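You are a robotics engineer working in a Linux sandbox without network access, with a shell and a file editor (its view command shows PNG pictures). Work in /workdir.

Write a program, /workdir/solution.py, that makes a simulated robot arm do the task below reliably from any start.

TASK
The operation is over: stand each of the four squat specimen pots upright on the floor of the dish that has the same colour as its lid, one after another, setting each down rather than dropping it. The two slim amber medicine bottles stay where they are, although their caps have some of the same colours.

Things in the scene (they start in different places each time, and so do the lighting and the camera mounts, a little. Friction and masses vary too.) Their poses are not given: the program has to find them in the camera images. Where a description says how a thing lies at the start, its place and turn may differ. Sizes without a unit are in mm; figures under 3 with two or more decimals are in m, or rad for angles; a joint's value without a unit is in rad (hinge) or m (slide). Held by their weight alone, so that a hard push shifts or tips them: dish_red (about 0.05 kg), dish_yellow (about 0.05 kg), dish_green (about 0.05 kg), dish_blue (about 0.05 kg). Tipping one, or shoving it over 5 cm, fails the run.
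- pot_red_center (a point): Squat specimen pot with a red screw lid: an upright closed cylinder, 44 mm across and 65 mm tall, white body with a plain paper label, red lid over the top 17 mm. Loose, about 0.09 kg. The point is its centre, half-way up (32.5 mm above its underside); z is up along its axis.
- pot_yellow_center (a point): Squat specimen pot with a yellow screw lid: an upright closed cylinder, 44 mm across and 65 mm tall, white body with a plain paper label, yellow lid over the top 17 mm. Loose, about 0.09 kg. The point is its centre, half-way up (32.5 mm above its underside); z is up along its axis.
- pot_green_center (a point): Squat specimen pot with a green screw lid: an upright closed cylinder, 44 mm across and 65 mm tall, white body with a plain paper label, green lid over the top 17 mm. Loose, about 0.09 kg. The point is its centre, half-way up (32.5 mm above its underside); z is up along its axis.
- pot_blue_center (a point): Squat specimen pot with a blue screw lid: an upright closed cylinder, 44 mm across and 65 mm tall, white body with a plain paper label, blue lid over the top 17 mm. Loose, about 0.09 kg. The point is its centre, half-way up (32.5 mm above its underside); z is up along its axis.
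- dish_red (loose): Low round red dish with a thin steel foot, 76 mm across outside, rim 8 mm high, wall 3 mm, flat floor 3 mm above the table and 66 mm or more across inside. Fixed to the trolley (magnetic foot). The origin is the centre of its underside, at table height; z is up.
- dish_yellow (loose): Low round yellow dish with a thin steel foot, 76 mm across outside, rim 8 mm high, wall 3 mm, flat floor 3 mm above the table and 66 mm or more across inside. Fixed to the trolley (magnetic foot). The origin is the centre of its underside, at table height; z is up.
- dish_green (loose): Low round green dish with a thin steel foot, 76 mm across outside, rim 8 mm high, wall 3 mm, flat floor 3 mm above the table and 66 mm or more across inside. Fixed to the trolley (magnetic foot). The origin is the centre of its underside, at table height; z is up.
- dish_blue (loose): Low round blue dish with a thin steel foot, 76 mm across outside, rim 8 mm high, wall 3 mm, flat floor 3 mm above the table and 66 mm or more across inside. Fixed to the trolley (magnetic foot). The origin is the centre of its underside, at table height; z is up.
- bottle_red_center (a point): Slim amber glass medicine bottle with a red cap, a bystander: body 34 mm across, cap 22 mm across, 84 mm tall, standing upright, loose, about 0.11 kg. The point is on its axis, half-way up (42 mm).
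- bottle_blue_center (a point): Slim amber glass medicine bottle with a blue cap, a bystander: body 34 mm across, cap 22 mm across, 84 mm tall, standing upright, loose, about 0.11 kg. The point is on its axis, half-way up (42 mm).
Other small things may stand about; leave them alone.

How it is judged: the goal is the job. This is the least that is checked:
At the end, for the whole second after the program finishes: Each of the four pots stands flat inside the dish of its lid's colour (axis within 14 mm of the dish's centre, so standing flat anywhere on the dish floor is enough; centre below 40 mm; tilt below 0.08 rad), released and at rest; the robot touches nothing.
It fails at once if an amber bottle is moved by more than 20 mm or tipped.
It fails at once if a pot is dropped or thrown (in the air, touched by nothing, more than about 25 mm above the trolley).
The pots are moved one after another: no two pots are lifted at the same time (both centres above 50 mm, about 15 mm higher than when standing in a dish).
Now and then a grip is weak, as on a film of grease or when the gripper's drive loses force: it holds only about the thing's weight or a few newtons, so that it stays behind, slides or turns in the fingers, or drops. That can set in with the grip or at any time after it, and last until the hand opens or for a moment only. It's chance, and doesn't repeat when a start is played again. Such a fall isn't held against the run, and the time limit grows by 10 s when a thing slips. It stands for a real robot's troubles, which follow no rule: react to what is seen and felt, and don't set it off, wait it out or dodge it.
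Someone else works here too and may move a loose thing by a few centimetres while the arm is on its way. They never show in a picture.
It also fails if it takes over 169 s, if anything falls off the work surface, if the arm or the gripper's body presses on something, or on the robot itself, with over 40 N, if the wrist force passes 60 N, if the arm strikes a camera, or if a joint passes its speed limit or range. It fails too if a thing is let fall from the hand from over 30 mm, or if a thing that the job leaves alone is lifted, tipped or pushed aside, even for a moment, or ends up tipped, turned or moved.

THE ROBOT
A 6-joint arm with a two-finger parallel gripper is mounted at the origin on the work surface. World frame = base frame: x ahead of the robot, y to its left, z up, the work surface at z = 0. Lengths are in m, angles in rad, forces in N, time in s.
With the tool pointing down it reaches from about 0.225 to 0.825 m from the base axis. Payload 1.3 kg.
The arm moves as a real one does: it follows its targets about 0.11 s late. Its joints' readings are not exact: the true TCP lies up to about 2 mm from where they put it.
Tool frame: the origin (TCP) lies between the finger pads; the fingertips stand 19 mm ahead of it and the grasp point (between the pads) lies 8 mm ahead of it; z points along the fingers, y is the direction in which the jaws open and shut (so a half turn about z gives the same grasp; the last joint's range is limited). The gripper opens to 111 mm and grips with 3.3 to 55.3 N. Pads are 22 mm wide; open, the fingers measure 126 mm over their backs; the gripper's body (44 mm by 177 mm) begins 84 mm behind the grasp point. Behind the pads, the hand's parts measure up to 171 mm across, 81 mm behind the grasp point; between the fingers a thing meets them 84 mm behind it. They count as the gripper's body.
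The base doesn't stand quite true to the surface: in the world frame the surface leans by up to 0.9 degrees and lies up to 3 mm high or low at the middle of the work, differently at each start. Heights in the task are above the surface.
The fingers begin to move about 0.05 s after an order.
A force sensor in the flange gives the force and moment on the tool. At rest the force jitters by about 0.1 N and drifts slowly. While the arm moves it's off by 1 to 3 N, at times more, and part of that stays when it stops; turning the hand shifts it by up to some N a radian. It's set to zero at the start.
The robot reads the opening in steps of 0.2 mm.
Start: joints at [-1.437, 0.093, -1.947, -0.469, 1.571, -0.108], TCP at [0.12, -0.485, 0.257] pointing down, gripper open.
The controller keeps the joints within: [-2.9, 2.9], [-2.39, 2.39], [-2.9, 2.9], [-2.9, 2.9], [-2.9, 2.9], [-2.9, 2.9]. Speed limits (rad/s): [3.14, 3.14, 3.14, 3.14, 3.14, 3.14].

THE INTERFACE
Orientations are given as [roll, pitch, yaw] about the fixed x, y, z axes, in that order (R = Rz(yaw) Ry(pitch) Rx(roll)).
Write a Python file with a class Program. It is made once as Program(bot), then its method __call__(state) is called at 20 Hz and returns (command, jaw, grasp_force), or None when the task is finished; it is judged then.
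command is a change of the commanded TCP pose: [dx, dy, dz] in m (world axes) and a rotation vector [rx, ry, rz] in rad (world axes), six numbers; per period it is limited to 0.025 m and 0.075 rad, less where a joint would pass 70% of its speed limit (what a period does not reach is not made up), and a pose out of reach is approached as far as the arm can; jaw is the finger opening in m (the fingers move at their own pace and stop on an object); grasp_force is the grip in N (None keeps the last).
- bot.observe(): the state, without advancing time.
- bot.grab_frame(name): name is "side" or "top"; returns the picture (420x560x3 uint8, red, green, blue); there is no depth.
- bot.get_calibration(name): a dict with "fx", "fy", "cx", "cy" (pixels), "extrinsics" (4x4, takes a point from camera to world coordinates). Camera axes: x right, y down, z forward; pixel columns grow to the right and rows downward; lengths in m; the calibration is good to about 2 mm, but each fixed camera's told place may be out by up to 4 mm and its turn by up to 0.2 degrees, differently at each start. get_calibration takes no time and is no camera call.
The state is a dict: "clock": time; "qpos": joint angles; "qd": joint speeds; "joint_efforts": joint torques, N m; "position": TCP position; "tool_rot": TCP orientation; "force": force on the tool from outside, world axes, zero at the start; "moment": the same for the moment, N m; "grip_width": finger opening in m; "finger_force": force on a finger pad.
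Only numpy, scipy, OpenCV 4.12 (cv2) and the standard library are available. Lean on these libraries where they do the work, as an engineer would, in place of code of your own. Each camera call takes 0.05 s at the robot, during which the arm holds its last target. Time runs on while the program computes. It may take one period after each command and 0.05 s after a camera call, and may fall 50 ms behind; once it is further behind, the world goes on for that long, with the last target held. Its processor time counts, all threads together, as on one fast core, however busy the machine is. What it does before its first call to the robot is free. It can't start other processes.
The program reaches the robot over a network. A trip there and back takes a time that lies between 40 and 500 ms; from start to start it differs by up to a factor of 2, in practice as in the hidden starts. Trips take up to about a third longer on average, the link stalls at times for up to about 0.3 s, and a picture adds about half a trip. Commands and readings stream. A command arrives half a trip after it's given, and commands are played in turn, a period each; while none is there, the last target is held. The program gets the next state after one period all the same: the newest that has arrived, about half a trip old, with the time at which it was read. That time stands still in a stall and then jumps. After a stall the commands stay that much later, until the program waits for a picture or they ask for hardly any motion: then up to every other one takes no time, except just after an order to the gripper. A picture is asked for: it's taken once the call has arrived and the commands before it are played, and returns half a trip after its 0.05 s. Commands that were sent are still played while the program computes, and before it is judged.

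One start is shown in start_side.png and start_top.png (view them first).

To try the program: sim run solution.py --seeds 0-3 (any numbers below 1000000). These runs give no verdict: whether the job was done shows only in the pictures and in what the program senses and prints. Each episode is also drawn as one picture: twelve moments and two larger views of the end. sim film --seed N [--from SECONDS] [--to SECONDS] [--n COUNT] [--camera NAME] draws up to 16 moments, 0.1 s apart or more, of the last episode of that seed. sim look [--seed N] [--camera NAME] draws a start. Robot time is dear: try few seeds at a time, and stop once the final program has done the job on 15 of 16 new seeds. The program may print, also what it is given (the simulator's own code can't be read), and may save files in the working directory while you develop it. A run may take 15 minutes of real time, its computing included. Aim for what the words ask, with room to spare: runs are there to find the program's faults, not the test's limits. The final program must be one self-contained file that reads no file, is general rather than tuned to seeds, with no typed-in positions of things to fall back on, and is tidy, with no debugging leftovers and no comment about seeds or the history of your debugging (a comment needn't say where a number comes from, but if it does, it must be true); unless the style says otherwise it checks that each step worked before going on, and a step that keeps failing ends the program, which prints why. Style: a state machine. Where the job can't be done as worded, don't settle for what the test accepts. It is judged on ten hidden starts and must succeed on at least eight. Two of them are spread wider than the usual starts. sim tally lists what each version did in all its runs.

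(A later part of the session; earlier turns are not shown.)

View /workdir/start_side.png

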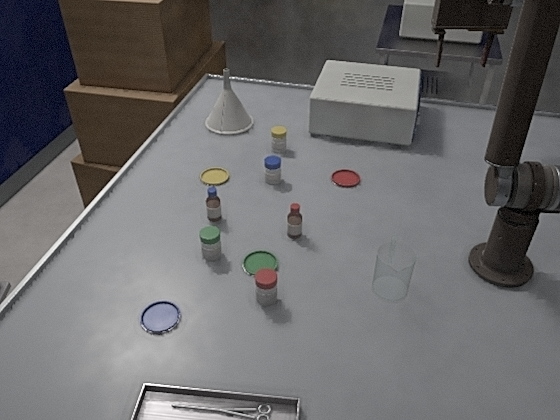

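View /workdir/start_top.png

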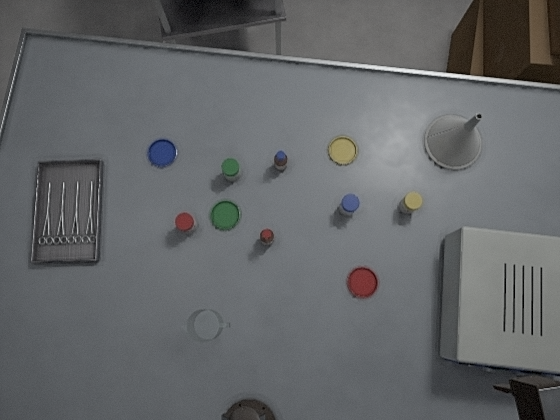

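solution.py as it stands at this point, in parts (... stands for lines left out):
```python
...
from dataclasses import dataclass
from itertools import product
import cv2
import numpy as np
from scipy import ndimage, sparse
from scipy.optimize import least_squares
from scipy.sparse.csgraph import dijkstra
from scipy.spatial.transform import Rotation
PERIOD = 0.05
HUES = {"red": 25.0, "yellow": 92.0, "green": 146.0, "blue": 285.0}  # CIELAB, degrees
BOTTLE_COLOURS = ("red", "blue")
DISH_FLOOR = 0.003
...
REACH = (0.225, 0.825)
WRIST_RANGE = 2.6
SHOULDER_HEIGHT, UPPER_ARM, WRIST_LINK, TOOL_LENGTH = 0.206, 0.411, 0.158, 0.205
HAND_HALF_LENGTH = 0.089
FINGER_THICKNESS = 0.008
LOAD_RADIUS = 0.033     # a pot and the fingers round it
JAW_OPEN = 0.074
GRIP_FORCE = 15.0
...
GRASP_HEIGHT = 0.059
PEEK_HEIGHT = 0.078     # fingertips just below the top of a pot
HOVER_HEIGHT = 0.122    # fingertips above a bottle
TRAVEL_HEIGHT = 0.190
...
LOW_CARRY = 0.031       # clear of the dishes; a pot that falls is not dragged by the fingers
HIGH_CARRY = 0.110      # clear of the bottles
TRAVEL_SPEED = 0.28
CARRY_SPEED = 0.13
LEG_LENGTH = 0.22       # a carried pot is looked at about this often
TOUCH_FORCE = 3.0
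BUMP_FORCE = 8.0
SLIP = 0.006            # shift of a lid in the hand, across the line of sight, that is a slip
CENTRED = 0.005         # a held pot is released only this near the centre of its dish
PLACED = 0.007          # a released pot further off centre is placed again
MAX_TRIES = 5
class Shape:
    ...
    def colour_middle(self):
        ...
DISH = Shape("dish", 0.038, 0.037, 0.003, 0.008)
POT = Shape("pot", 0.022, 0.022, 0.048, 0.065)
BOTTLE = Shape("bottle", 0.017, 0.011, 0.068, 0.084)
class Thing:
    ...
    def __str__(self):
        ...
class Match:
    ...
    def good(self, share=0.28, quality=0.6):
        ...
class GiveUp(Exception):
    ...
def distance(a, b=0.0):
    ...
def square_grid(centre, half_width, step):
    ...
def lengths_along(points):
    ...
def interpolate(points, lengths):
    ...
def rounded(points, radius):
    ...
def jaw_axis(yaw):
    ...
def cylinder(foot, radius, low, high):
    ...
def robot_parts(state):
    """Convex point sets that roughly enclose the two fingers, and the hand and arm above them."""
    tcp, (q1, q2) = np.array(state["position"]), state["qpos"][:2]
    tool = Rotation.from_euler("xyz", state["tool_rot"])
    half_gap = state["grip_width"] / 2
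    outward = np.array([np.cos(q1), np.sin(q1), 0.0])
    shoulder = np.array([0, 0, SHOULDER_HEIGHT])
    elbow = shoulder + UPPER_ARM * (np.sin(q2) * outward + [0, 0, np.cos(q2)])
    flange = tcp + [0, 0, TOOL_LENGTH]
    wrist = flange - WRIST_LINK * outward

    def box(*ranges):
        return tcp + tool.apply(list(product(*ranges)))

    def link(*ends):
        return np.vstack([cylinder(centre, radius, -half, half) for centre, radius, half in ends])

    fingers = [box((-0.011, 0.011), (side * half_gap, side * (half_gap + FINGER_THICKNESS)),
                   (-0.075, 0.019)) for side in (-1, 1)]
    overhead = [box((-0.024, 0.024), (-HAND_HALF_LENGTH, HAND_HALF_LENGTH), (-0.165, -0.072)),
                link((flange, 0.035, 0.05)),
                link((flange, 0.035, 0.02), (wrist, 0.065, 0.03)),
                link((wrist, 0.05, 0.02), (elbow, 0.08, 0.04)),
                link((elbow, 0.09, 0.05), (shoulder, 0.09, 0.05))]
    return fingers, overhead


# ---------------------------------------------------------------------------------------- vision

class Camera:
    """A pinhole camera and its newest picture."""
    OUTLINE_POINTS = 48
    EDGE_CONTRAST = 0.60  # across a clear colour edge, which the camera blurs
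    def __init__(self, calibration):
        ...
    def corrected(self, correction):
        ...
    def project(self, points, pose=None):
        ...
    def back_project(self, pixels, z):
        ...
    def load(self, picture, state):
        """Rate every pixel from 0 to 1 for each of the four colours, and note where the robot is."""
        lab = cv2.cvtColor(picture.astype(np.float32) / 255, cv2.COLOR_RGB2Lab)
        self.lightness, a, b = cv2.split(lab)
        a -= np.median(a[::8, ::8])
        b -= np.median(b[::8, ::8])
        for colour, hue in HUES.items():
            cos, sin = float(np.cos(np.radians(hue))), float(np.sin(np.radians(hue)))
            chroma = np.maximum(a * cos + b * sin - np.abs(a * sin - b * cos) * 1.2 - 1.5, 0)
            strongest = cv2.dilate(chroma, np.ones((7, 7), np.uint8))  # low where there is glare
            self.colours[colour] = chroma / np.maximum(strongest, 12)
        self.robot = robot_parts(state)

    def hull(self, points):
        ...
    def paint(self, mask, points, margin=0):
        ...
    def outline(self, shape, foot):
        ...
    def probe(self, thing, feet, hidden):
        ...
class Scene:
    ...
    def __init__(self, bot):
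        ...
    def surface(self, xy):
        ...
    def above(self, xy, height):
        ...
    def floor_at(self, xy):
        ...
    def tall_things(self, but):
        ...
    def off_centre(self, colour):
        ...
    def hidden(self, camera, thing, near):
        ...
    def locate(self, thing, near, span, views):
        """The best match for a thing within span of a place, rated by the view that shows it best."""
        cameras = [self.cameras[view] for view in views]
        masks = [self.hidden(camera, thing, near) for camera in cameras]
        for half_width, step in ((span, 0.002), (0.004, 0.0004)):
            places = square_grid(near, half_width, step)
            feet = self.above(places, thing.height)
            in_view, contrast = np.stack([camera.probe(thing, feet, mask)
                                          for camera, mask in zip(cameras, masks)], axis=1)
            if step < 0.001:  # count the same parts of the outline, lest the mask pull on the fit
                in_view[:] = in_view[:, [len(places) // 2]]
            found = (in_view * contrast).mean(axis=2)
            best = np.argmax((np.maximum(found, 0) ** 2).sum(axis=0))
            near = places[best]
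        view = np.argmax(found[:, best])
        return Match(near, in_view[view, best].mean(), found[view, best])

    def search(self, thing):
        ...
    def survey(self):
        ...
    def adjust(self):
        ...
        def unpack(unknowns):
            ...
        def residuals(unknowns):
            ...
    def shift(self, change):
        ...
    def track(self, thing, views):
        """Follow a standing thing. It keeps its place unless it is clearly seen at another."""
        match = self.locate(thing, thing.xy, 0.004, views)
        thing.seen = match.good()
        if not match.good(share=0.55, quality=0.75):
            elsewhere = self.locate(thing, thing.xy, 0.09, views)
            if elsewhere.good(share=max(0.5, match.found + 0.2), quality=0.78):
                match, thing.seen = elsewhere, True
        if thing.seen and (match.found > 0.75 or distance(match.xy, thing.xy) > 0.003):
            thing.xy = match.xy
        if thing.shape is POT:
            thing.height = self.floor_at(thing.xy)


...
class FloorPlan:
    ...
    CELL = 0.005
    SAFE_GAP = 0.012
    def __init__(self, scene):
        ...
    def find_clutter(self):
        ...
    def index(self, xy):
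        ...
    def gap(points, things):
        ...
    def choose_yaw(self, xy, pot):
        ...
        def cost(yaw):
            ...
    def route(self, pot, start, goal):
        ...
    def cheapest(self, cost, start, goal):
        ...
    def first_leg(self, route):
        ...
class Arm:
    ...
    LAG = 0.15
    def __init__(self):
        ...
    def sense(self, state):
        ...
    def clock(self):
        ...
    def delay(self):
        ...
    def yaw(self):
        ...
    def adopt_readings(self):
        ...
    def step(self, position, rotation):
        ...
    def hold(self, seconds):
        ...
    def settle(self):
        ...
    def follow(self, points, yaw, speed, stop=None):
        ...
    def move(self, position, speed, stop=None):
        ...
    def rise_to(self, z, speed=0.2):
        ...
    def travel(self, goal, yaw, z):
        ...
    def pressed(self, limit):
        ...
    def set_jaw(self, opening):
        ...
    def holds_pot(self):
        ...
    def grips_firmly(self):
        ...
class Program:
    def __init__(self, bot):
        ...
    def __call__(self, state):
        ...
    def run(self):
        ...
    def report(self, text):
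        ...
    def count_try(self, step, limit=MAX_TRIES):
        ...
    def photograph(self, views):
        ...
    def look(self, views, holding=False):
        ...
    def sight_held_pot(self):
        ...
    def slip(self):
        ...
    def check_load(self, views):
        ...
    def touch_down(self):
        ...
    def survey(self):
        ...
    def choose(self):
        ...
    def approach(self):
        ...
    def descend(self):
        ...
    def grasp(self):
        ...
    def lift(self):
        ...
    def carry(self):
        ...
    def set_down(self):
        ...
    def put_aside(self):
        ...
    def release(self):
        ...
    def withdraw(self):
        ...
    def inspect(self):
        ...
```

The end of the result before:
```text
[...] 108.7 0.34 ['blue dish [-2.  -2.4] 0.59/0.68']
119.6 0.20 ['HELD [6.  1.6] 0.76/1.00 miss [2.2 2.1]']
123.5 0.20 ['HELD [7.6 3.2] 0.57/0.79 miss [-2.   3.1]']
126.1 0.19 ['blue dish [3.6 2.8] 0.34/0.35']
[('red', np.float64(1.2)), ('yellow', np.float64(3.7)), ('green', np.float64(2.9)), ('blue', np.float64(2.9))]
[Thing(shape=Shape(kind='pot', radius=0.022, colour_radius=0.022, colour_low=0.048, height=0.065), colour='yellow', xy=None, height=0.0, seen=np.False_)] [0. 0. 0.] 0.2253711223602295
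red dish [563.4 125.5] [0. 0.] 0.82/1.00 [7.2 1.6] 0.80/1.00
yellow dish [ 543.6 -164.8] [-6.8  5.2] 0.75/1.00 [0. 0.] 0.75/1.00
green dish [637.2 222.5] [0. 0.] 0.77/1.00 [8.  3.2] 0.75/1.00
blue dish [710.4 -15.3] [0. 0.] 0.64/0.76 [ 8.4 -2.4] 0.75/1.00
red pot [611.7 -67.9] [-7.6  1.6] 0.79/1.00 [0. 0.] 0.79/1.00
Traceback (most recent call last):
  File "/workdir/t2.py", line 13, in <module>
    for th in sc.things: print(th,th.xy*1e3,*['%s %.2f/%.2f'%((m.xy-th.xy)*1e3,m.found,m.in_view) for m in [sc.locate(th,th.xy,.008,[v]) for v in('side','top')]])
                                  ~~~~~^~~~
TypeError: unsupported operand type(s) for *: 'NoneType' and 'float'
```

```bash
cd /workdir; cat > t3.py <<'E'
import pickle,sys,cv2,numpy as np
import solution as S
np.set_printoptions(precision=2,suppress=True,linewidth=200)
D=[pickle.load(open('data/run_%s.pk'%r,'rb')) for r in('245673','255335','247026','255838')]
def mk(space,mid,gain,floor,win):
    def load(s,picture,state):
        if space=='lab':
            L,a,b=cv2.split(cv2.cvtColor(picture.astype(np.float32)/255,cv2.COLOR_RGB2Lab));H=S.HUES
        else:
            L,a,b=cv2.split(cv2.cvtColor(picture.astype(np.float32),cv2.COLOR_RGB2YCrCb));H=HY
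        s.lightness=L;a-=np.median(a[::8,::8]);b-=np.median(b[::8,::8])
        for c,h in H.items():
            co,si=float(np.cos(np.radians(h))),float(np.sin(np.radians(h)))
            ch=a*co+b*si-1.2*np.abs(a*si-b*co)
            st=np.maximum(cv2.dilate(ch,np.ones((win,win),np.uint8)),floor)
            s.colours[c]=np.clip((ch/st-mid)*gain+.5,0,1)
        s.robot=S.robot_parts(state)
    return load
def scene(d):
    class B:
        def get_calibration(s,n): return d['cal'][n]
    sc=S.Scene(B())
    for c,v,p in d['pics'][:2]: sc.cameras[v].load(p,d['log'][0][0])
    return sc,sc.survey()
S.Camera.EDGE_CONTRAST=.75
S.Camera.load=mk('lab',.5,2,13,7)
hy={}
for d in D:
    sc,_=scene(d)
    for c,v,p in d['pics'][:2]:
        y=cv2.cvtColor(p.astype(np.float32),cv2.COLOR_RGB2YCrCb);y-=np.median(y.reshape(-1,3),0)
        for t in sc.things:
            u=sc.cameras[v].project(sc.above(t.xy,t.shape.colour_middle)).round().astype(int);q=y[u[1],u[0]]
            hy.setdefault(t.colour,[]).append((np.degrees(np.arctan2(q[2],q[1]))%360,np.hypot(q[1],q[2])))
HY={c:np.median(np.array(v)[:,0]) for c,v in hy.items()};print({c:(np.min(v,0),np.median(v,0),np.max(v,0)) for c,v in hy.items()})
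for cfg in [('lab',.4,1.7,28,7),('lab',.5,2,13,7),('lab',.4,2,14,7),('lab',.4,1.6,14,9),('y',.5,2,14,7),('y',.45,2,14,7),('y',.4,2,14,7),('y',.5,1.5,14,9),('y',.45,3,14,9)]:
    S.Camera.load=mk(*cfg);res=[];fs=[];fin=[];pl=[];miss=0
    for d in D:
        sc,m=scene(d)
        if m: miss+=1;continue
        pl.append(sc.plane*1e3)
        for t in sc.things:
            a,b=[sc.locate(t,t.xy,.008,[v]) for v in('side','top')];res.append((a.xy-b.xy)*1e3);fs+=[a.found/a.in_view,b.found/b.in_view]
        if len(d['pics'])>10:
            for c,v,p in d['pics'][-2:]: sc.cameras[v].load(p,d['log'][-1][0])
            for c,p in sc.pots.items(): p.xy=sc.dishes[c].xy.copy();p.height=.003
            for _ in range(2):
                for c,p in sc.pots.items(): p.xy=sc.locate(p,p.xy,.01,['side']).xy
            for c,p in sc.pots.items():
                t=sc.locate(p,p.xy,.008,['top']);dd=sc.locate(sc.dishes[c],sc.dishes[c].xy,.008,['side'])
                fin.append(np.r_[(t.xy-p.xy),dd.xy-sc.dishes[c].xy]*1e3)
    print(cfg,miss,'res',np.std(res,0),'q',np.percentile(fs,[0,10,50]),'top-side, dish',np.mean(fin,0),np.std(fin,0),np.ravel(pl).round(1))
E
python3 t3.py
```

```text
{'red': (array([338.83,  35.16], dtype=float32), array([339.78,  47.15], dtype=float32), array([340.82,  55.06], dtype=float32)), 'yellow': (array([285.27,  35.51], dtype=float32), array([291.74,  38.21], dtype=float32), array([297.96,  41.21], dtype=float32)), 'green': (array([211.12,  17.65], dtype=float32), array([215.57,  23.04], dtype=float32), array([218.94,  25.55], dtype=float32)), 'blue': (array([108.31,  18.09], dtype=float32), array([113.16,  32.76], dtype=float32), array([115.38,  40.04], dtype=float32))}
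('lab', 0.4, 1.7, 28, 7) 0 res [0.61 1.08] q [0.51 0.87 0.94] top-side, dish [ 0.07 -1.27 -0.73  1.1 ] [4.39 4.17 1.12 0.77] [ -0.   12.4   0.4   0.6 -10.3   2.4  -0.2   2.5  12.8   0.4  -4.2  10.9]
('lab', 0.5, 2, 13, 7) 0 res [0.81 1.06] q [0.7  0.81 0.97] top-side, dish [-1.93 -3.1  -0.37  0.23] [5.11 4.94 1.18 0.87] [ -0.   12.8   0.9   0.5 -11.4   2.2  -0.5   0.6  12.5   0.2  -2.7  10.3]
('lab', 0.4, 2, 14, 7) 0 res [0.69 0.89] q [0.86 0.94 1.02] top-side, dish [ 1.4  -0.03 -0.83  1.67] [2.5  2.77 1.27 0.95] [  0.2  14.3   1.9   0.6 -11.8   2.1  -0.2   2.6  13.2   0.4  -4.2  10.6]
('lab', 0.4, 1.6, 14, 9) 0 res [0.66 1.  ] q [0.79 0.85 0.9 ] top-side, dish [-0.27 -1.57 -0.7   1.37] [4.26 3.79 1.29 0.9 ] [  0.1  13.    0.9   0.6 -10.1   2.9  -0.2   1.4  12.5   0.4  -4.4  11.3]
('y', 0.5, 2, 14, 7) 3 res [0.35 2.22] q [0.72 0.79 0.96] top-side, dish [-3.9 -3.9 -1.7  0.4] [4.79 4.91 0.59 1.17] [ 0.3 -3.2 11.6]
('y', 0.45, 2, 14, 7) 0 res [0.97 1.32] q [0.71 0.83 0.98] top-side, dish [-0.1  -1.67 -0.57  1.27] [4.48 4.56 1.36 0.99] [  0.1  14.2   1.6   0.6 -11.    2.8  -0.3  -0.3  12.6   0.4  -3.9  12.8]
('y', 0.4, 2, 14, 7) 0 res [0.86 1.21] q [0.8  0.89 0.97] top-side, dish [-0.43 -1.17 -0.87  2.2 ] [4.49 4.16 1.39 1.3 ] [ 0.2 14.1  1.2  0.7 -9.6  2.5 -0.2  0.4 12.4  0.5 -5.  12.6]
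numpy/_core/_methods.py:222: RuntimeWarning: Degrees of freedom <= 0 for slice
  ret = _var(a, axis=axis, dtype=dtype, out=out, ddof=ddof,
numpy/_core/_methods.py:180: RuntimeWarning: invalid value encountered in divide
  arrmean = um.true_divide(arrmean, div, out=arrmean,
numpy/_core/_methods.py:214: RuntimeWarning: invalid value encountered in scalar divide
  ret = ret.dtype.type(ret / rcount)
Traceback (most recent call last):
  File "/workdir/t3.py", line 52, in <module>
    print(cfg,miss,'res',np.std(res,0),'q',np.percentile(fs,[0,10,50]),'top-side, dish',np.mean(fin,0),np.std(fin,0),np.ravel(pl).round(1))
                                           ~~~~~~~~~~~~~^^^^^^^^^^^^^^
IndexError: index -1 is out of bounds for axis 0 with size 0
```

```bash
cd /workdir; python3 - <<'E'
s=open('/workdir/solution.py').read()
def rep(a,b):
    global s
    assert s.count(a)==1,(s.count(a),a)
    s=s.replace(a,b)
rep("np.maximum(a * cos + b * sin - np.abs(a * sin - b * cos) * 1.2 - 1.5, 0)","a * cos + b * sin - 1.2 * np.abs(a * sin - b * cos)")
rep("chroma / np.maximum(strongest, 12)","np.clip(2 * chroma / np.maximum(strongest, 14) - 0.3, 0, 1)")
rep("EDGE_CONTRAST = 0.60","EDGE_CONTRAST = 0.75")
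rep("best = np.argmax((np.maximum(found, 0) ** 2).sum(axis=0))","best = np.argmax((np.maximum(found, 0) ** 3).sum(axis=0))")
rep("match = self.locate(thing, thing.xy, 0.004, views)","match = self.locate(thing, thing.xy, 0.010, views)")
rep("if thing.seen and (match.found > 0.75 or distance(match.xy, thing.xy) > 0.003):","# A partial view is less exact, so it overrules the known place only if it clearly differs.\n        if thing.seen and distance(match.xy, thing.xy) > 0.010 * (0.9 - match.found) + 0.001:")
open('/workdir/solution.py','w').write(s)
E
for r in 255335 247026 255838; do python3 t2.py $r | grep -v '\[\]$' | awk 'NR>11 && (!/HELD/ || /dish|pot|bottle/)'; done;  sim run dev.py --seeds 1-4
```

```text
24.1 0.10 ['blue pot [-6. 14.] 0.32/1.00']
27.6 0.15 ['blue pot [ 2.8 -6.4] 0.70/0.66']
48.6 0.13 ['green pot [-8.4 14. ] 0.50/0.85']
51.0 0.10 ['green pot [  4.8 -11.6] 0.51/0.59']
73.1 0.12 ['yellow pot [-5.6 14. ] 0.29/0.71']
76.6 0.18 ['yellow pot [ 1.6 -7.2] 0.55/0.52']
101.4 0.05 ['red dish [-1.6  2. ] 0.78/0.72', 'red pot [-10.4  14. ] 0.41/1.00']
106.3 0.15 ['red pot [ 5.2 -9.2] 0.71/0.65']
[('red', np.float64(6.4)), ('yellow', np.float64(5.0)), ('green', np.float64(1.8)), ('blue', np.float64(8.3))]
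20.4 0.24 ['green pot [-0.8 38.4] 0.04/0.50']
34.4 0.11 ['HELD [6.4 4.4] 0.99/1.00 miss [   6.7 -250.4]', 'red pot [14. -8.] 0.31/1.00']
36.4 0.14 ['HELD [6.8 4. ] 1.03/1.00 miss [   6.3 -250.2]', 'red pot [ 2.8 -0.8] 1.06/1.00']
83.7 0.20 ['red dish [-2.8 -0.4] 0.72/0.68', 'green pot [-4.  -1.6] 0.81/1.00']
110.0 0.16 ['red pot [-2.  2.] 0.77/0.72']
123.5 0.15 ['HELD [6.8 4. ] 0.81/0.80 miss [-1.7  2.9]', 'red pot [ 0.8 -2. ] 0.79/0.74']
[('red', np.float64(2.5)), ('yellow', np.float64(3.4)), ('green', np.float64(2.4)), ('blue', np.float64(2.9))]
19.6 0.10 ['HELD [-0.4  6. ] 0.88/0.95 miss [ 2.5 -1.3]', 'yellow dish [-3.6  4. ] 0.76/0.71']
40.9 0.19 ['HELD [-0.8  7.6] 0.64/0.67 miss [ 3.3 -1.9]', 'red dish [-2.4  0.4] 0.80/0.73']
103.7 0.16 ['blue pot [ 1.6 -2.8] 0.99/0.93']
[('red', np.float64(1.8)), ('yellow', np.float64(4.1)), ('green', np.float64(1.3)), ('blue', np.float64(4.3))]
seed 1: ran (100.01 s, 2.72 s of it while the program computed)
  peaks (forces smoothed over 0.04 s; joint_speed as a share of its limit): {'wrist_N': 11.68, 'joint_speed': 0.28}
  printed:
       1.2 s  Fetching the blue pot.
          9.3 h=-0.0 [-0.4  0. ]  slip 0.4 miss [ 49.7 209.8] Fz 0.1 w 43.6 f 15.0 err 0.2
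          11.2 h=30.8 [-0.4 -0.4]  slip 0.5 miss [ 50.3 210.4] Fz -1.6 w 43.6 f 15.0 err 0.2
          13.7 h=30.9 [-0.4 -2.4]  slip 1.7 miss [-0.1 72.2] Fz -1.7 w 43.6 f 15.0 err 0.4
          16.2 h=31.0 [ 0.8 -0.4]  slip 0.8 miss [-0.9  0.2] Fz -1.6 w 43.6 f 15.0 err 0.3
          19.8 h=2.2 [ 0.8 -0.4]  slip 0.8 miss [-3.   1.5] Fz 9.3 w 43.6 f 15.0 err 3.1
      22.4 s  Fetching the green pot.
          29.3 h=0.0 [0.8 0. ]  slip 0.8 miss [153.4 264.3] Fz 0.3 w 43.6 f 15.0 err 0.1
          31.2 h=30.9 [-0.4 -0.4]  slip 0.5 miss [154.  264.7] Fz -1.6 w 43.6 f 15.0 err 0.2
          33.5 h=30.9 [0.4 0. ]  slip 0.4 miss [113.  146.3] Fz -1.2 w 43.6 f 15.0 err 1.3
          35.7 h=30.9 [ 0.8 -0.4]  slip 0.7 miss [56.4 39.4] Fz -1.3 w 43.6 f 15.0 err 2.2
          38.2 h=31.0 [0.4 0.4]  slip 0.7 miss [-0.3 -0.6] Fz -1.4 w 43.6 f 15.0 err 0.1
          42.0 h=2.3 [0.8 1.2]  slip 1.4 miss [-3.5 -1.1] Fz 10.0 w 43.6 f 15.0 err 3.1
      44.7 s  Fetching the yellow pot.
          51.6 h=-0.0 [ 0.4 -0.4]  slip 0.4 miss [-241.6  112.5] Fz 0.7 w 43.6 f 15.0 err 0.2
          53.6 h=30.7 [0.  0.4]  slip 0.6 miss [-241.3  112. ] Fz -1.6 w 43.6 f 15.0 err 0.3
          56.2 h=31.0 [-0.4 -0.4]  slip 0.6 miss [-128.   176.5] Fz -1.1 w 43.6 f 15.0 err 0.2
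          58.9 h=31.1 [ 0.4 -1.6]  slip 0.8 miss [-19.3  64.4] Fz -1.4 w 43.6 f 15.0 err 1.5
          61.3 h=31.0 [ 0.8 -1.2]  slip 0.7 miss [-0.4  0.4] Fz -1.5 w 43.6 f 15.0 err 0.4
          64.8 h=2.5 [ 1.2 -1.6]  slip 1.2 miss [-3.6 -0.3] Fz 12.2 w 43.6 f 15.0 err 3.3
      67.5 s  Fetching the red pot.
          74.7 h=-0.0 [1.2 0. ]  slip 1.2 miss [ 150.1 -272.8] Fz 0.1 w 43.6 f 15.0 err 0.5
          76.7 h=30.8 [ 0.  -1.2]  slip 0.7 miss [ 150.4 -272.2] Fz -1.1 w 43.6 f 15.0 err 0.2
          79.5 h=31.0 [0. 0.]  slip 0.6 miss [  69.1 -379.1] Fz -0.6 w 43.6 f 15.0 err 0.1
          82.5 h=31.0 [-1.6  2.4]  slip 2.4 miss [ -32.7 -252. ] Fz -0.9 w 43.6 f 15.0 err 1.7
          85.2 h=31.0 [-2.4  4.8]  slip 3.7 miss [  1.1 -75.2] Fz -0.9 w 43.6 f 15.0 err 0.8
          87.6 h=31.0 [-1.6  0.8]  slip 1.8 miss [ 2.1 -1.6] Fz -0.5 w 43.6 f 15.0 err 0.3
          91.1 h=3.8 [-1.6  0.8]  slip 1.8 miss [-1.3  0.3] Fz 7.5 w 43.6 f 15.0 err 2.7
      98.5 s  Done. Off centre: red 1.3 mm, yellow 3.6 mm, green 3.7 mm, blue 2.2 mm
    log 255335 [  0.6 -11.8   2.1] 0.23713178828466244
seed 2: ran (136.7 s, 4.62 s of it while the program computed)
  peaks (forces smoothed over 0.04 s; joint_speed as a share of its limit): {'wrist_N': 13.34, 'joint_speed': 0.33}; upsets: ['pot_red was moved 19 mm at 14.6 s']
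  printed:
       1.1 s  Fetching the green pot.
          8.3 h=0.0 [7.2 1.6]  slip 7.4 miss [-72.4 616.7] Fz -0.0 w 43.6 f 15.0 err 2.3
          10.2 h=30.8 [ 0.4 -0.4]  slip 0.5 miss [-74.1 615.8] Fz -1.2 w 43.6 f 15.0 err 0.3
          13.0 h=30.9 [-0.4  0.4]  slip 0.3 miss [-254.7  535.6] Fz -1.0 w 43.6 f 15.0 err 0.2
      15.8 s  The red pot has moved 16 mm.
              moved: ['red pot [14. -8.]']
          15.8 h=28.9 [0.4 0. ]  slip 0.4 miss [-352.5  373.3] Fz -0.8 w 43.6 f 15.0 err 2.1
          18.6 h=31.0 [-0.4  0.8]  slip 0.4 miss [-356.7  173.5] Fz -1.2 w 43.6 f 15.0 err 0.6
          21.5 h=31.0 [-2.  2.]  slip 1.9 miss [-258.2   15.9] Fz -1.2 w 43.6 f 15.0 err 0.4
          24.4 h=31.1 [-1.2  2. ]  slip 1.6 miss [-58.7  28.5] Fz -0.9 w 43.6 f 15.0 err 0.2
          26.9 h=31.4 [-1.6  3.6]  slip 3.0 miss [ 1.9 -3.8] Fz -1.0 w 43.6 f 15.0 err 0.8
          30.4 h=1.3 [-1.6  4.4]  slip 3.5 miss [-1.  -4.1] Fz 10.0 w 43.6 f 14.9 err 2.7
      33.1 s  Fetching the yellow pot.
          40.7 h=-0.0 [-1.2  2.8]  slip 2.1 miss [ -81.6 -201.4] Fz 0.1 w 43.6 f 15.0 err 3.2
          42.5 h=30.7 [-2.   2.8]  slip 0.4 miss [ -81.4 -201.6] Fz -0.7 w 43.6 f 15.0 err 3.1
          45.1 h=30.9 [-1.2  0. ]  slip 1.8 miss [  4.2 -64.3] Fz -0.5 w 43.6 f 15.0 err 0.7
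          47.8 h=31.1 [-0.8  2.4]  slip 0.7 miss [-2.   0.7] Fz -0.7 w 43.6 f 15.0 err 1.4
          51.1 h=3.3 [-0.8  2. ]  slip 0.7 miss [-4.   4.2] Fz 11.3 w 43.6 f 15.0 err 5.3
      51.1 s  The yellow pot is off centre.
              moved: ['yellow dish [-4.   1.2]']
          52.9 h=30.9 [-0.8  2.4]  slip 0.3 miss [-5.3  4.2] Fz -1.0 w 43.6 f 15.0 err 3.1
          54.7 h=30.9 [-0.4  2. ]  slip 0.4 miss [-1.4  2.8] Fz -0.5 w 43.6 f 15.0 err 3.0
          58.0 h=3.3 [-0.8  2. ]  slip 0.0 miss [-3.5  3.6] Fz 11.2 w 43.6 f 15.0 err 5.2
      60.7 s  Fetching the red pot.
          67.3 h=-0.0 [-0.8  2. ]  slip 1.4 miss [-200.7  -84.2] Fz -0.1 w 43.8 f 2.2 err 2.3
      67.3 s  The red pot is not firmly in the hand.
      69.9 s  Fetching the red pot.
          76.0 h=0.0 [0. 0.]  slip 0.0 miss [-199.9  -84. ] Fz 0.4 w 43.8 f 2.2 err 0.2
      76.0 s  The red pot is not firmly in the hand.
      78.6 s  Fetching the red pot.
          84.7 h=0.0 [-0.4  0.4]  slip 0.4 miss [-199.5  -83.9] Fz -0.1 w 43.6 f 15.0 err 0.6
          86.6 h=30.4 [-0.4  0.4]  slip 0.2 miss [-199.3  -84.2] Fz -1.1 w 43.6 f 15.0 err 0.8
          89.5 h=29.5 [-1.6  5.2]  slip 2.8 miss [-267.4   98.6] Fz -0.7 w 43.6 f 15.0 err 2.2
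          92.5 h=30.8 [-0.8  0.4]  slip 0.6 miss [-79.4 182.8] Fz -0.7 w 43.6 f 15.0 err 0.4
          94.8 h=30.7 [ 0.  -0.4]  slip 0.5 miss [ 20.7 149.1] Fz -0.6 w 43.6 f 15.0 err 0.4
          96.9 h=30.6 [0.4 0. ]  slip 0.6 miss [49.8 47.9] Fz -0.8 w 43.6 f 15.0 err 0.5
          99.3 h=30.6 [0. 0.]  slip 0.3 miss [-0.2  0.6] Fz -0.6 w 43.6 f 15.0 err 0.4
          102.3 h=2.8 [0.  0.8]  slip 0.3 miss [-2.6  1. ] Fz 12.6 w 43.6 f 15.0 err 4.0
     105.0 s  Fetching the blue pot.
          111.7 h=-0.0 [ 0.  -0.4]  slip 0.3 miss [  11.  -248.4] Fz -0.2 w 43.6 f 15.0 err 0.1
          113.5 h=30.8 [ 0.4 -0.4]  slip 0.3 miss [  10.5 -248.5] Fz -1.2 w 43.6 f 15.0 err 0.3
          116.3 h=30.9 [-0.4  1.2]  slip 0.9 miss [ -0.4 -72. ] Fz -0.6 w 43.6 f 15.0 err 0.8
          119.2 h=31.2 [-0.4  0.8]  slip 0.7 miss [-1.5 -3.4] Fz -1.1 w 43.6 f 15.0 err 3.0
          122.5 h=3.9 [0.8 0. ]  slip 0.8 miss [-2.2  4.7] Fz 8.1 w 43.6 f 15.0 err 2.8
     122.5 s  The blue pot is off centre.
          124.2 h=30.9 [0.8 0. ]  slip 0.0 miss [-0.4  2.6] Fz -1.2 w 43.6 f 15.0 err 0.1
          126.1 h=31.0 [0.8 0. ]  slip 0.0 miss [-0.  -0.1] Fz -1.1 w 43.6 f 15.0 err 0.1
          129.4 h=3.9 [ 0.8 -0.4]  slip 0.2 miss [-1.7  2.2] Fz 8.9 w 43.6 f 15.0 err 2.7
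     135.2 s  Done. Off centre: red 2.8 mm, yellow 5.0 mm, green 4.3 mm, blue 5.8 mm
    log 247026 [-0.2  2.6 13.2] 0.20414624568924283
seed 3: ran (89.45 s, 2.34 s of it while the program computed)
  peaks (forces smoothed over 0.04 s; joint_speed as a share of its limit): {'wrist_N': 10.48, 'joint_speed': 0.34}; upsets: ['pot_red was moved 25 mm at 3.1 s']
  printed:
       1.0 s  Fetching the red pot.
       5.0 s  The red pot has moved 24 mm.
              moved: ['red pot [-12.4  20.4]']
          11.0 h=0.0 [-0.4  2.4]  slip 1.3 miss [  6.  148.7] Fz 0.1 w 43.6 f 15.0 err 2.4
          12.7 h=30.7 [0.  1.6]  slip 0.7 miss [  5.2 148.7] Fz -1.4 w 43.6 f 15.0 err 2.3
          14.6 h=31.0 [-1.2  3.2]  slip 0.6 miss [ 0.  70.4] Fz -1.1 w 43.6 f 15.0 err 1.9
          16.9 h=31.0 [-1.6  3.6]  slip 0.9 miss [ 1.3 -0.1] Fz -1.1 w 43.6 f 15.0 err 1.5
          20.3 h=3.3 [-1.6  3.6]  slip 0.9 miss [-1.3  2.2] Fz 7.9 w 43.6 f 14.9 err 3.5
      22.8 s  Fetching the green pot.
          29.3 h=0.0 [-0.4  1.2]  slip 0.7 miss [-144.7  369. ] Fz -0.1 w 43.6 f 15.0 err 0.1
          31.2 h=30.8 [-0.4  1.2]  slip 0.0 miss [-144.6  368.4] Fz -1.1 w 43.6 f 15.0 err 0.2
          33.9 h=31.0 [0.4 2. ]  slip 1.0 miss [-33.7 241.2] Fz -1.2 w 43.6 f 15.0 err 1.0
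          36.6 h=30.9 [2.  1.2]  slip 2.4 miss [-2.7 69.2] Fz -0.8 w 43.6 f 15.0 err 0.4
          38.9 h=31.0 [-0.8  5.2]  slip 3.2 miss [-0.9 -2.3] Fz -0.7 w 43.6 f 15.0 err 2.1
          42.2 h=3.8 [-0.8  5.2]  slip 3.2 miss [-1.6 -4.1] Fz 10.1 w 43.6 f 14.9 err 3.0
      44.7 s  Fetching the yellow pot.
          52.3 h=0.0 [0.  0.8]  slip 0.6 miss [ -83.7 -178.5] Fz 0.1 w 43.6 f 15.0 err 0.1
          54.1 h=30.8 [-1.6  2. ]  slip 1.3 miss [ -82.3 -179.5] Fz -1.5 w 43.6 f 15.0 err 0.3
          56.4 h=31.0 [-0.4 -0.4]  slip 0.7 miss [-25.6 -64. ] Fz -1.2 w 43.6 f 15.0 err 2.3
          59.0 h=31.7 [ 0.4 -0.8]  slip 0.9 miss [-1.6  3.3] Fz -1.2 w 43.6 f 15.0 err 1.4
          62.3 h=2.3 [ 0.  -0.8]  slip 0.8 miss [-2.4  2. ] Fz 10.1 w 43.6 f 14.9 err 2.9
      65.0 s  Fetching the blue pot.
          72.4 h=0.0 [0. 0.]  slip 0.0 miss [-87.2  49.7] Fz 0.2 w 43.6 f 15.0 err 0.2
          74.2 h=30.7 [-0.4  0.4]  slip 0.4 miss [-86.6  48.9] Fz -1.3 w 43.6 f 15.0 err 0.4
          76.9 h=31.0 [0.4 0.8]  slip 0.8 miss [-0.3 -0.8] Fz -0.8 w 43.6 f 15.0 err 0.1
          80.2 h=2.9 [-1.6  3.6]  slip 2.6 miss [-0.8 -3.1] Fz 8.3 w 43.6 f 14.9 err 2.8
      87.9 s  Done. Off centre: red 3.8 mm, yellow 3.1 mm, green 4.4 mm, blue 3.2 mm
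    log 245673 [ 0.2 14.3  1.9] 0.209692052670581
seed 4: ran (115.81 s, 4.78 s of it while the program computed)
  peaks (forces smoothed over 0.04 s; joint_speed as a share of its limit): {'wrist_N': 10.56, 'joint_speed': 0.26}
  printed:
       1.0 s  Fetching the green pot.
          9.0 h=-0.0 [0.  0.4]  slip 0.2 miss [ 70.9 175.2] Fz 0.3 w 43.6 f 15.0 err 0.3
          10.8 h=30.9 [-1.2  0. ]  slip 1.2 miss [ 72.2 175.7] Fz -1.0 w 43.6 f 15.0 err 0.3
          13.0 h=31.0 [-1.6  0.8]  slip 1.5 miss [22.5 63.6] Fz -0.7 w 43.6 f 15.0 err 0.8
          15.4 h=31.0 [-1.2  4.4]  slip 2.8 miss [ 1.1 -3.6] Fz -0.7 w 43.6 f 15.0 err 0.4
          19.7 h=-7.2 [ 2.  -8.4]  slip 6.0 miss [-3.8 10.3] Fz 8.2 w 43.6 f 15.0 err 2.2
      19.7 s  The green pot is off centre.
          21.6 h=30.9 [ 2.  -7.2]  slip 0.8 miss [-2.5  9.5] Fz -0.8 w 43.6 f 15.0 err 0.2
          23.5 h=31.1 [ 2.4 -6.4]  slip 1.5 miss [-0.4 -1.7] Fz -0.5 w 43.6 f 15.0 err 0.3
          27.6 h=-7.1 [ 2.  -8.4]  slip 0.0 miss [-1.4  0.9] Fz 6.1 w 43.6 f 15.0 err 2.4
              moved: ['green pot [-2.8 10.8]']
      30.3 s  Fetching the green pot.
          36.4 h=3.0 [-0.4  0.4]  slip 0.4 miss [  1.9 -10.4] Fz 0.3 w 43.6 f 15.0 err 0.9
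          38.2 h=30.0 [0.4 0. ]  slip 0.6 miss [ 1.5 -9.7] Fz -1.3 w 43.6 f 15.0 err 1.1
          40.0 h=30.2 [0.4 2.4]  slip 1.5 miss [-0.7 -1.1] Fz -0.8 w 43.6 f 15.0 err 1.2
          43.0 h=3.0 [-0.4  0. ]  slip 0.5 miss [-2.6  1.5] Fz 10.7 w 43.6 f 15.0 err 4.2
      45.5 s  Fetching the yellow pot.
          52.3 h=0.0 [-0.8 -0.4]  slip 0.9 miss [-85.  -34.9] Fz 0.3 w 43.6 f 15.0 err 0.5
          54.1 h=30.7 [0. 0.]  slip 0.1 miss [-84.4 -34.7] Fz -1.4 w 43.6 f 15.0 err 0.4
          56.5 h=31.0 [0.8 3.2]  slip 2.4 miss [-0.7 -3.2] Fz -1.3 w 43.6 f 15.0 err 0.1
          59.9 h=2.9 [0.4 0.4]  slip 0.5 miss [-2.7  1.8] Fz 9.9 w 43.6 f 15.0 err 3.0
      62.5 s  Fetching the red pot.
              moved: ['green pot [ 2.  -7.2]']
          70.0 h=-0.0 [0.  1.6]  slip 1.3 miss [ -83.1 -490.1] Fz 0.4 w 43.6 f 15.0 err 1.1
              moved: ['green pot [-1.2  6.4]']
          71.9 h=30.9 [-0.8  0.4]  slip 0.7 miss [ -83.1 -489.4] Fz -1.0 w 43.6 f 15.0 err 1.0
          74.5 h=28.0 [-0.8  4.4]  slip 2.4 miss [-173.9 -358.3] Fz -1.5 w 43.6 f 15.0 err 3.1
          77.1 h=31.0 [-0.8  0. ]  slip 0.9 miss [-115.5 -197.9] Fz -1.5 w 43.6 f 15.0 err 2.3
          79.7 h=30.9 [-1.2  1.2]  slip 0.5 miss [-47.  -49.8] Fz -1.2 w 43.6 f 15.0 err 0.8
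          81.8 h=30.9 [-1.2  1.6]  slip 0.5 miss [0.4 0.9] Fz -1.4 w 43.6 f 15.0 err 1.3
          85.1 h=3.6 [-0.8  1.2]  slip 0.1 miss [-2.7  2.5] Fz 8.8 w 43.6 f 15.0 err 3.6
      87.6 s  Fetching the blue pot.
          96.0 h=-0.0 [0. 0.]  slip 0.0 miss [  40.9 -212. ] Fz 0.2 w 43.6 f 15.0 err 0.3
          98.0 h=30.6 [ 0.4 -0.4]  slip 0.4 miss [  40.6 -211.6] Fz -1.2 w 43.6 f 15.0 err 0.5
          100.8 h=30.9 [-1.6  0. ]  slip 1.5 miss [  1.1 -69. ] Fz -0.8 w 43.6 f 15.0 err 0.2
          103.2 h=30.9 [ 0.  -0.4]  slip 0.3 miss [0.  0.7] Fz -1.1 w 43.6 f 15.0 err 0.3
          106.7 h=3.2 [-1.2  1.2]  slip 1.2 miss [-1.1 -1.6] Fz 7.6 w 43.6 f 15.0 err 2.5
     114.3 s  Done. Off centre: red 5.2 mm, yellow 4.3 mm, green 3.7 mm, blue 1.9 mm
    log 251722 [-0.  -8.1 -1.1] 0.20831466547118285
seed 1 drawn, picture: /workdir/pics/film_11_1.png
seed 2 drawn, picture: /workdir/pics/film_11_2.png
seed 3 drawn, picture: /workdir/pics/film_11_3.png
seed 4 drawn, picture: /workdir/pics/film_11_4.png
4 run
```

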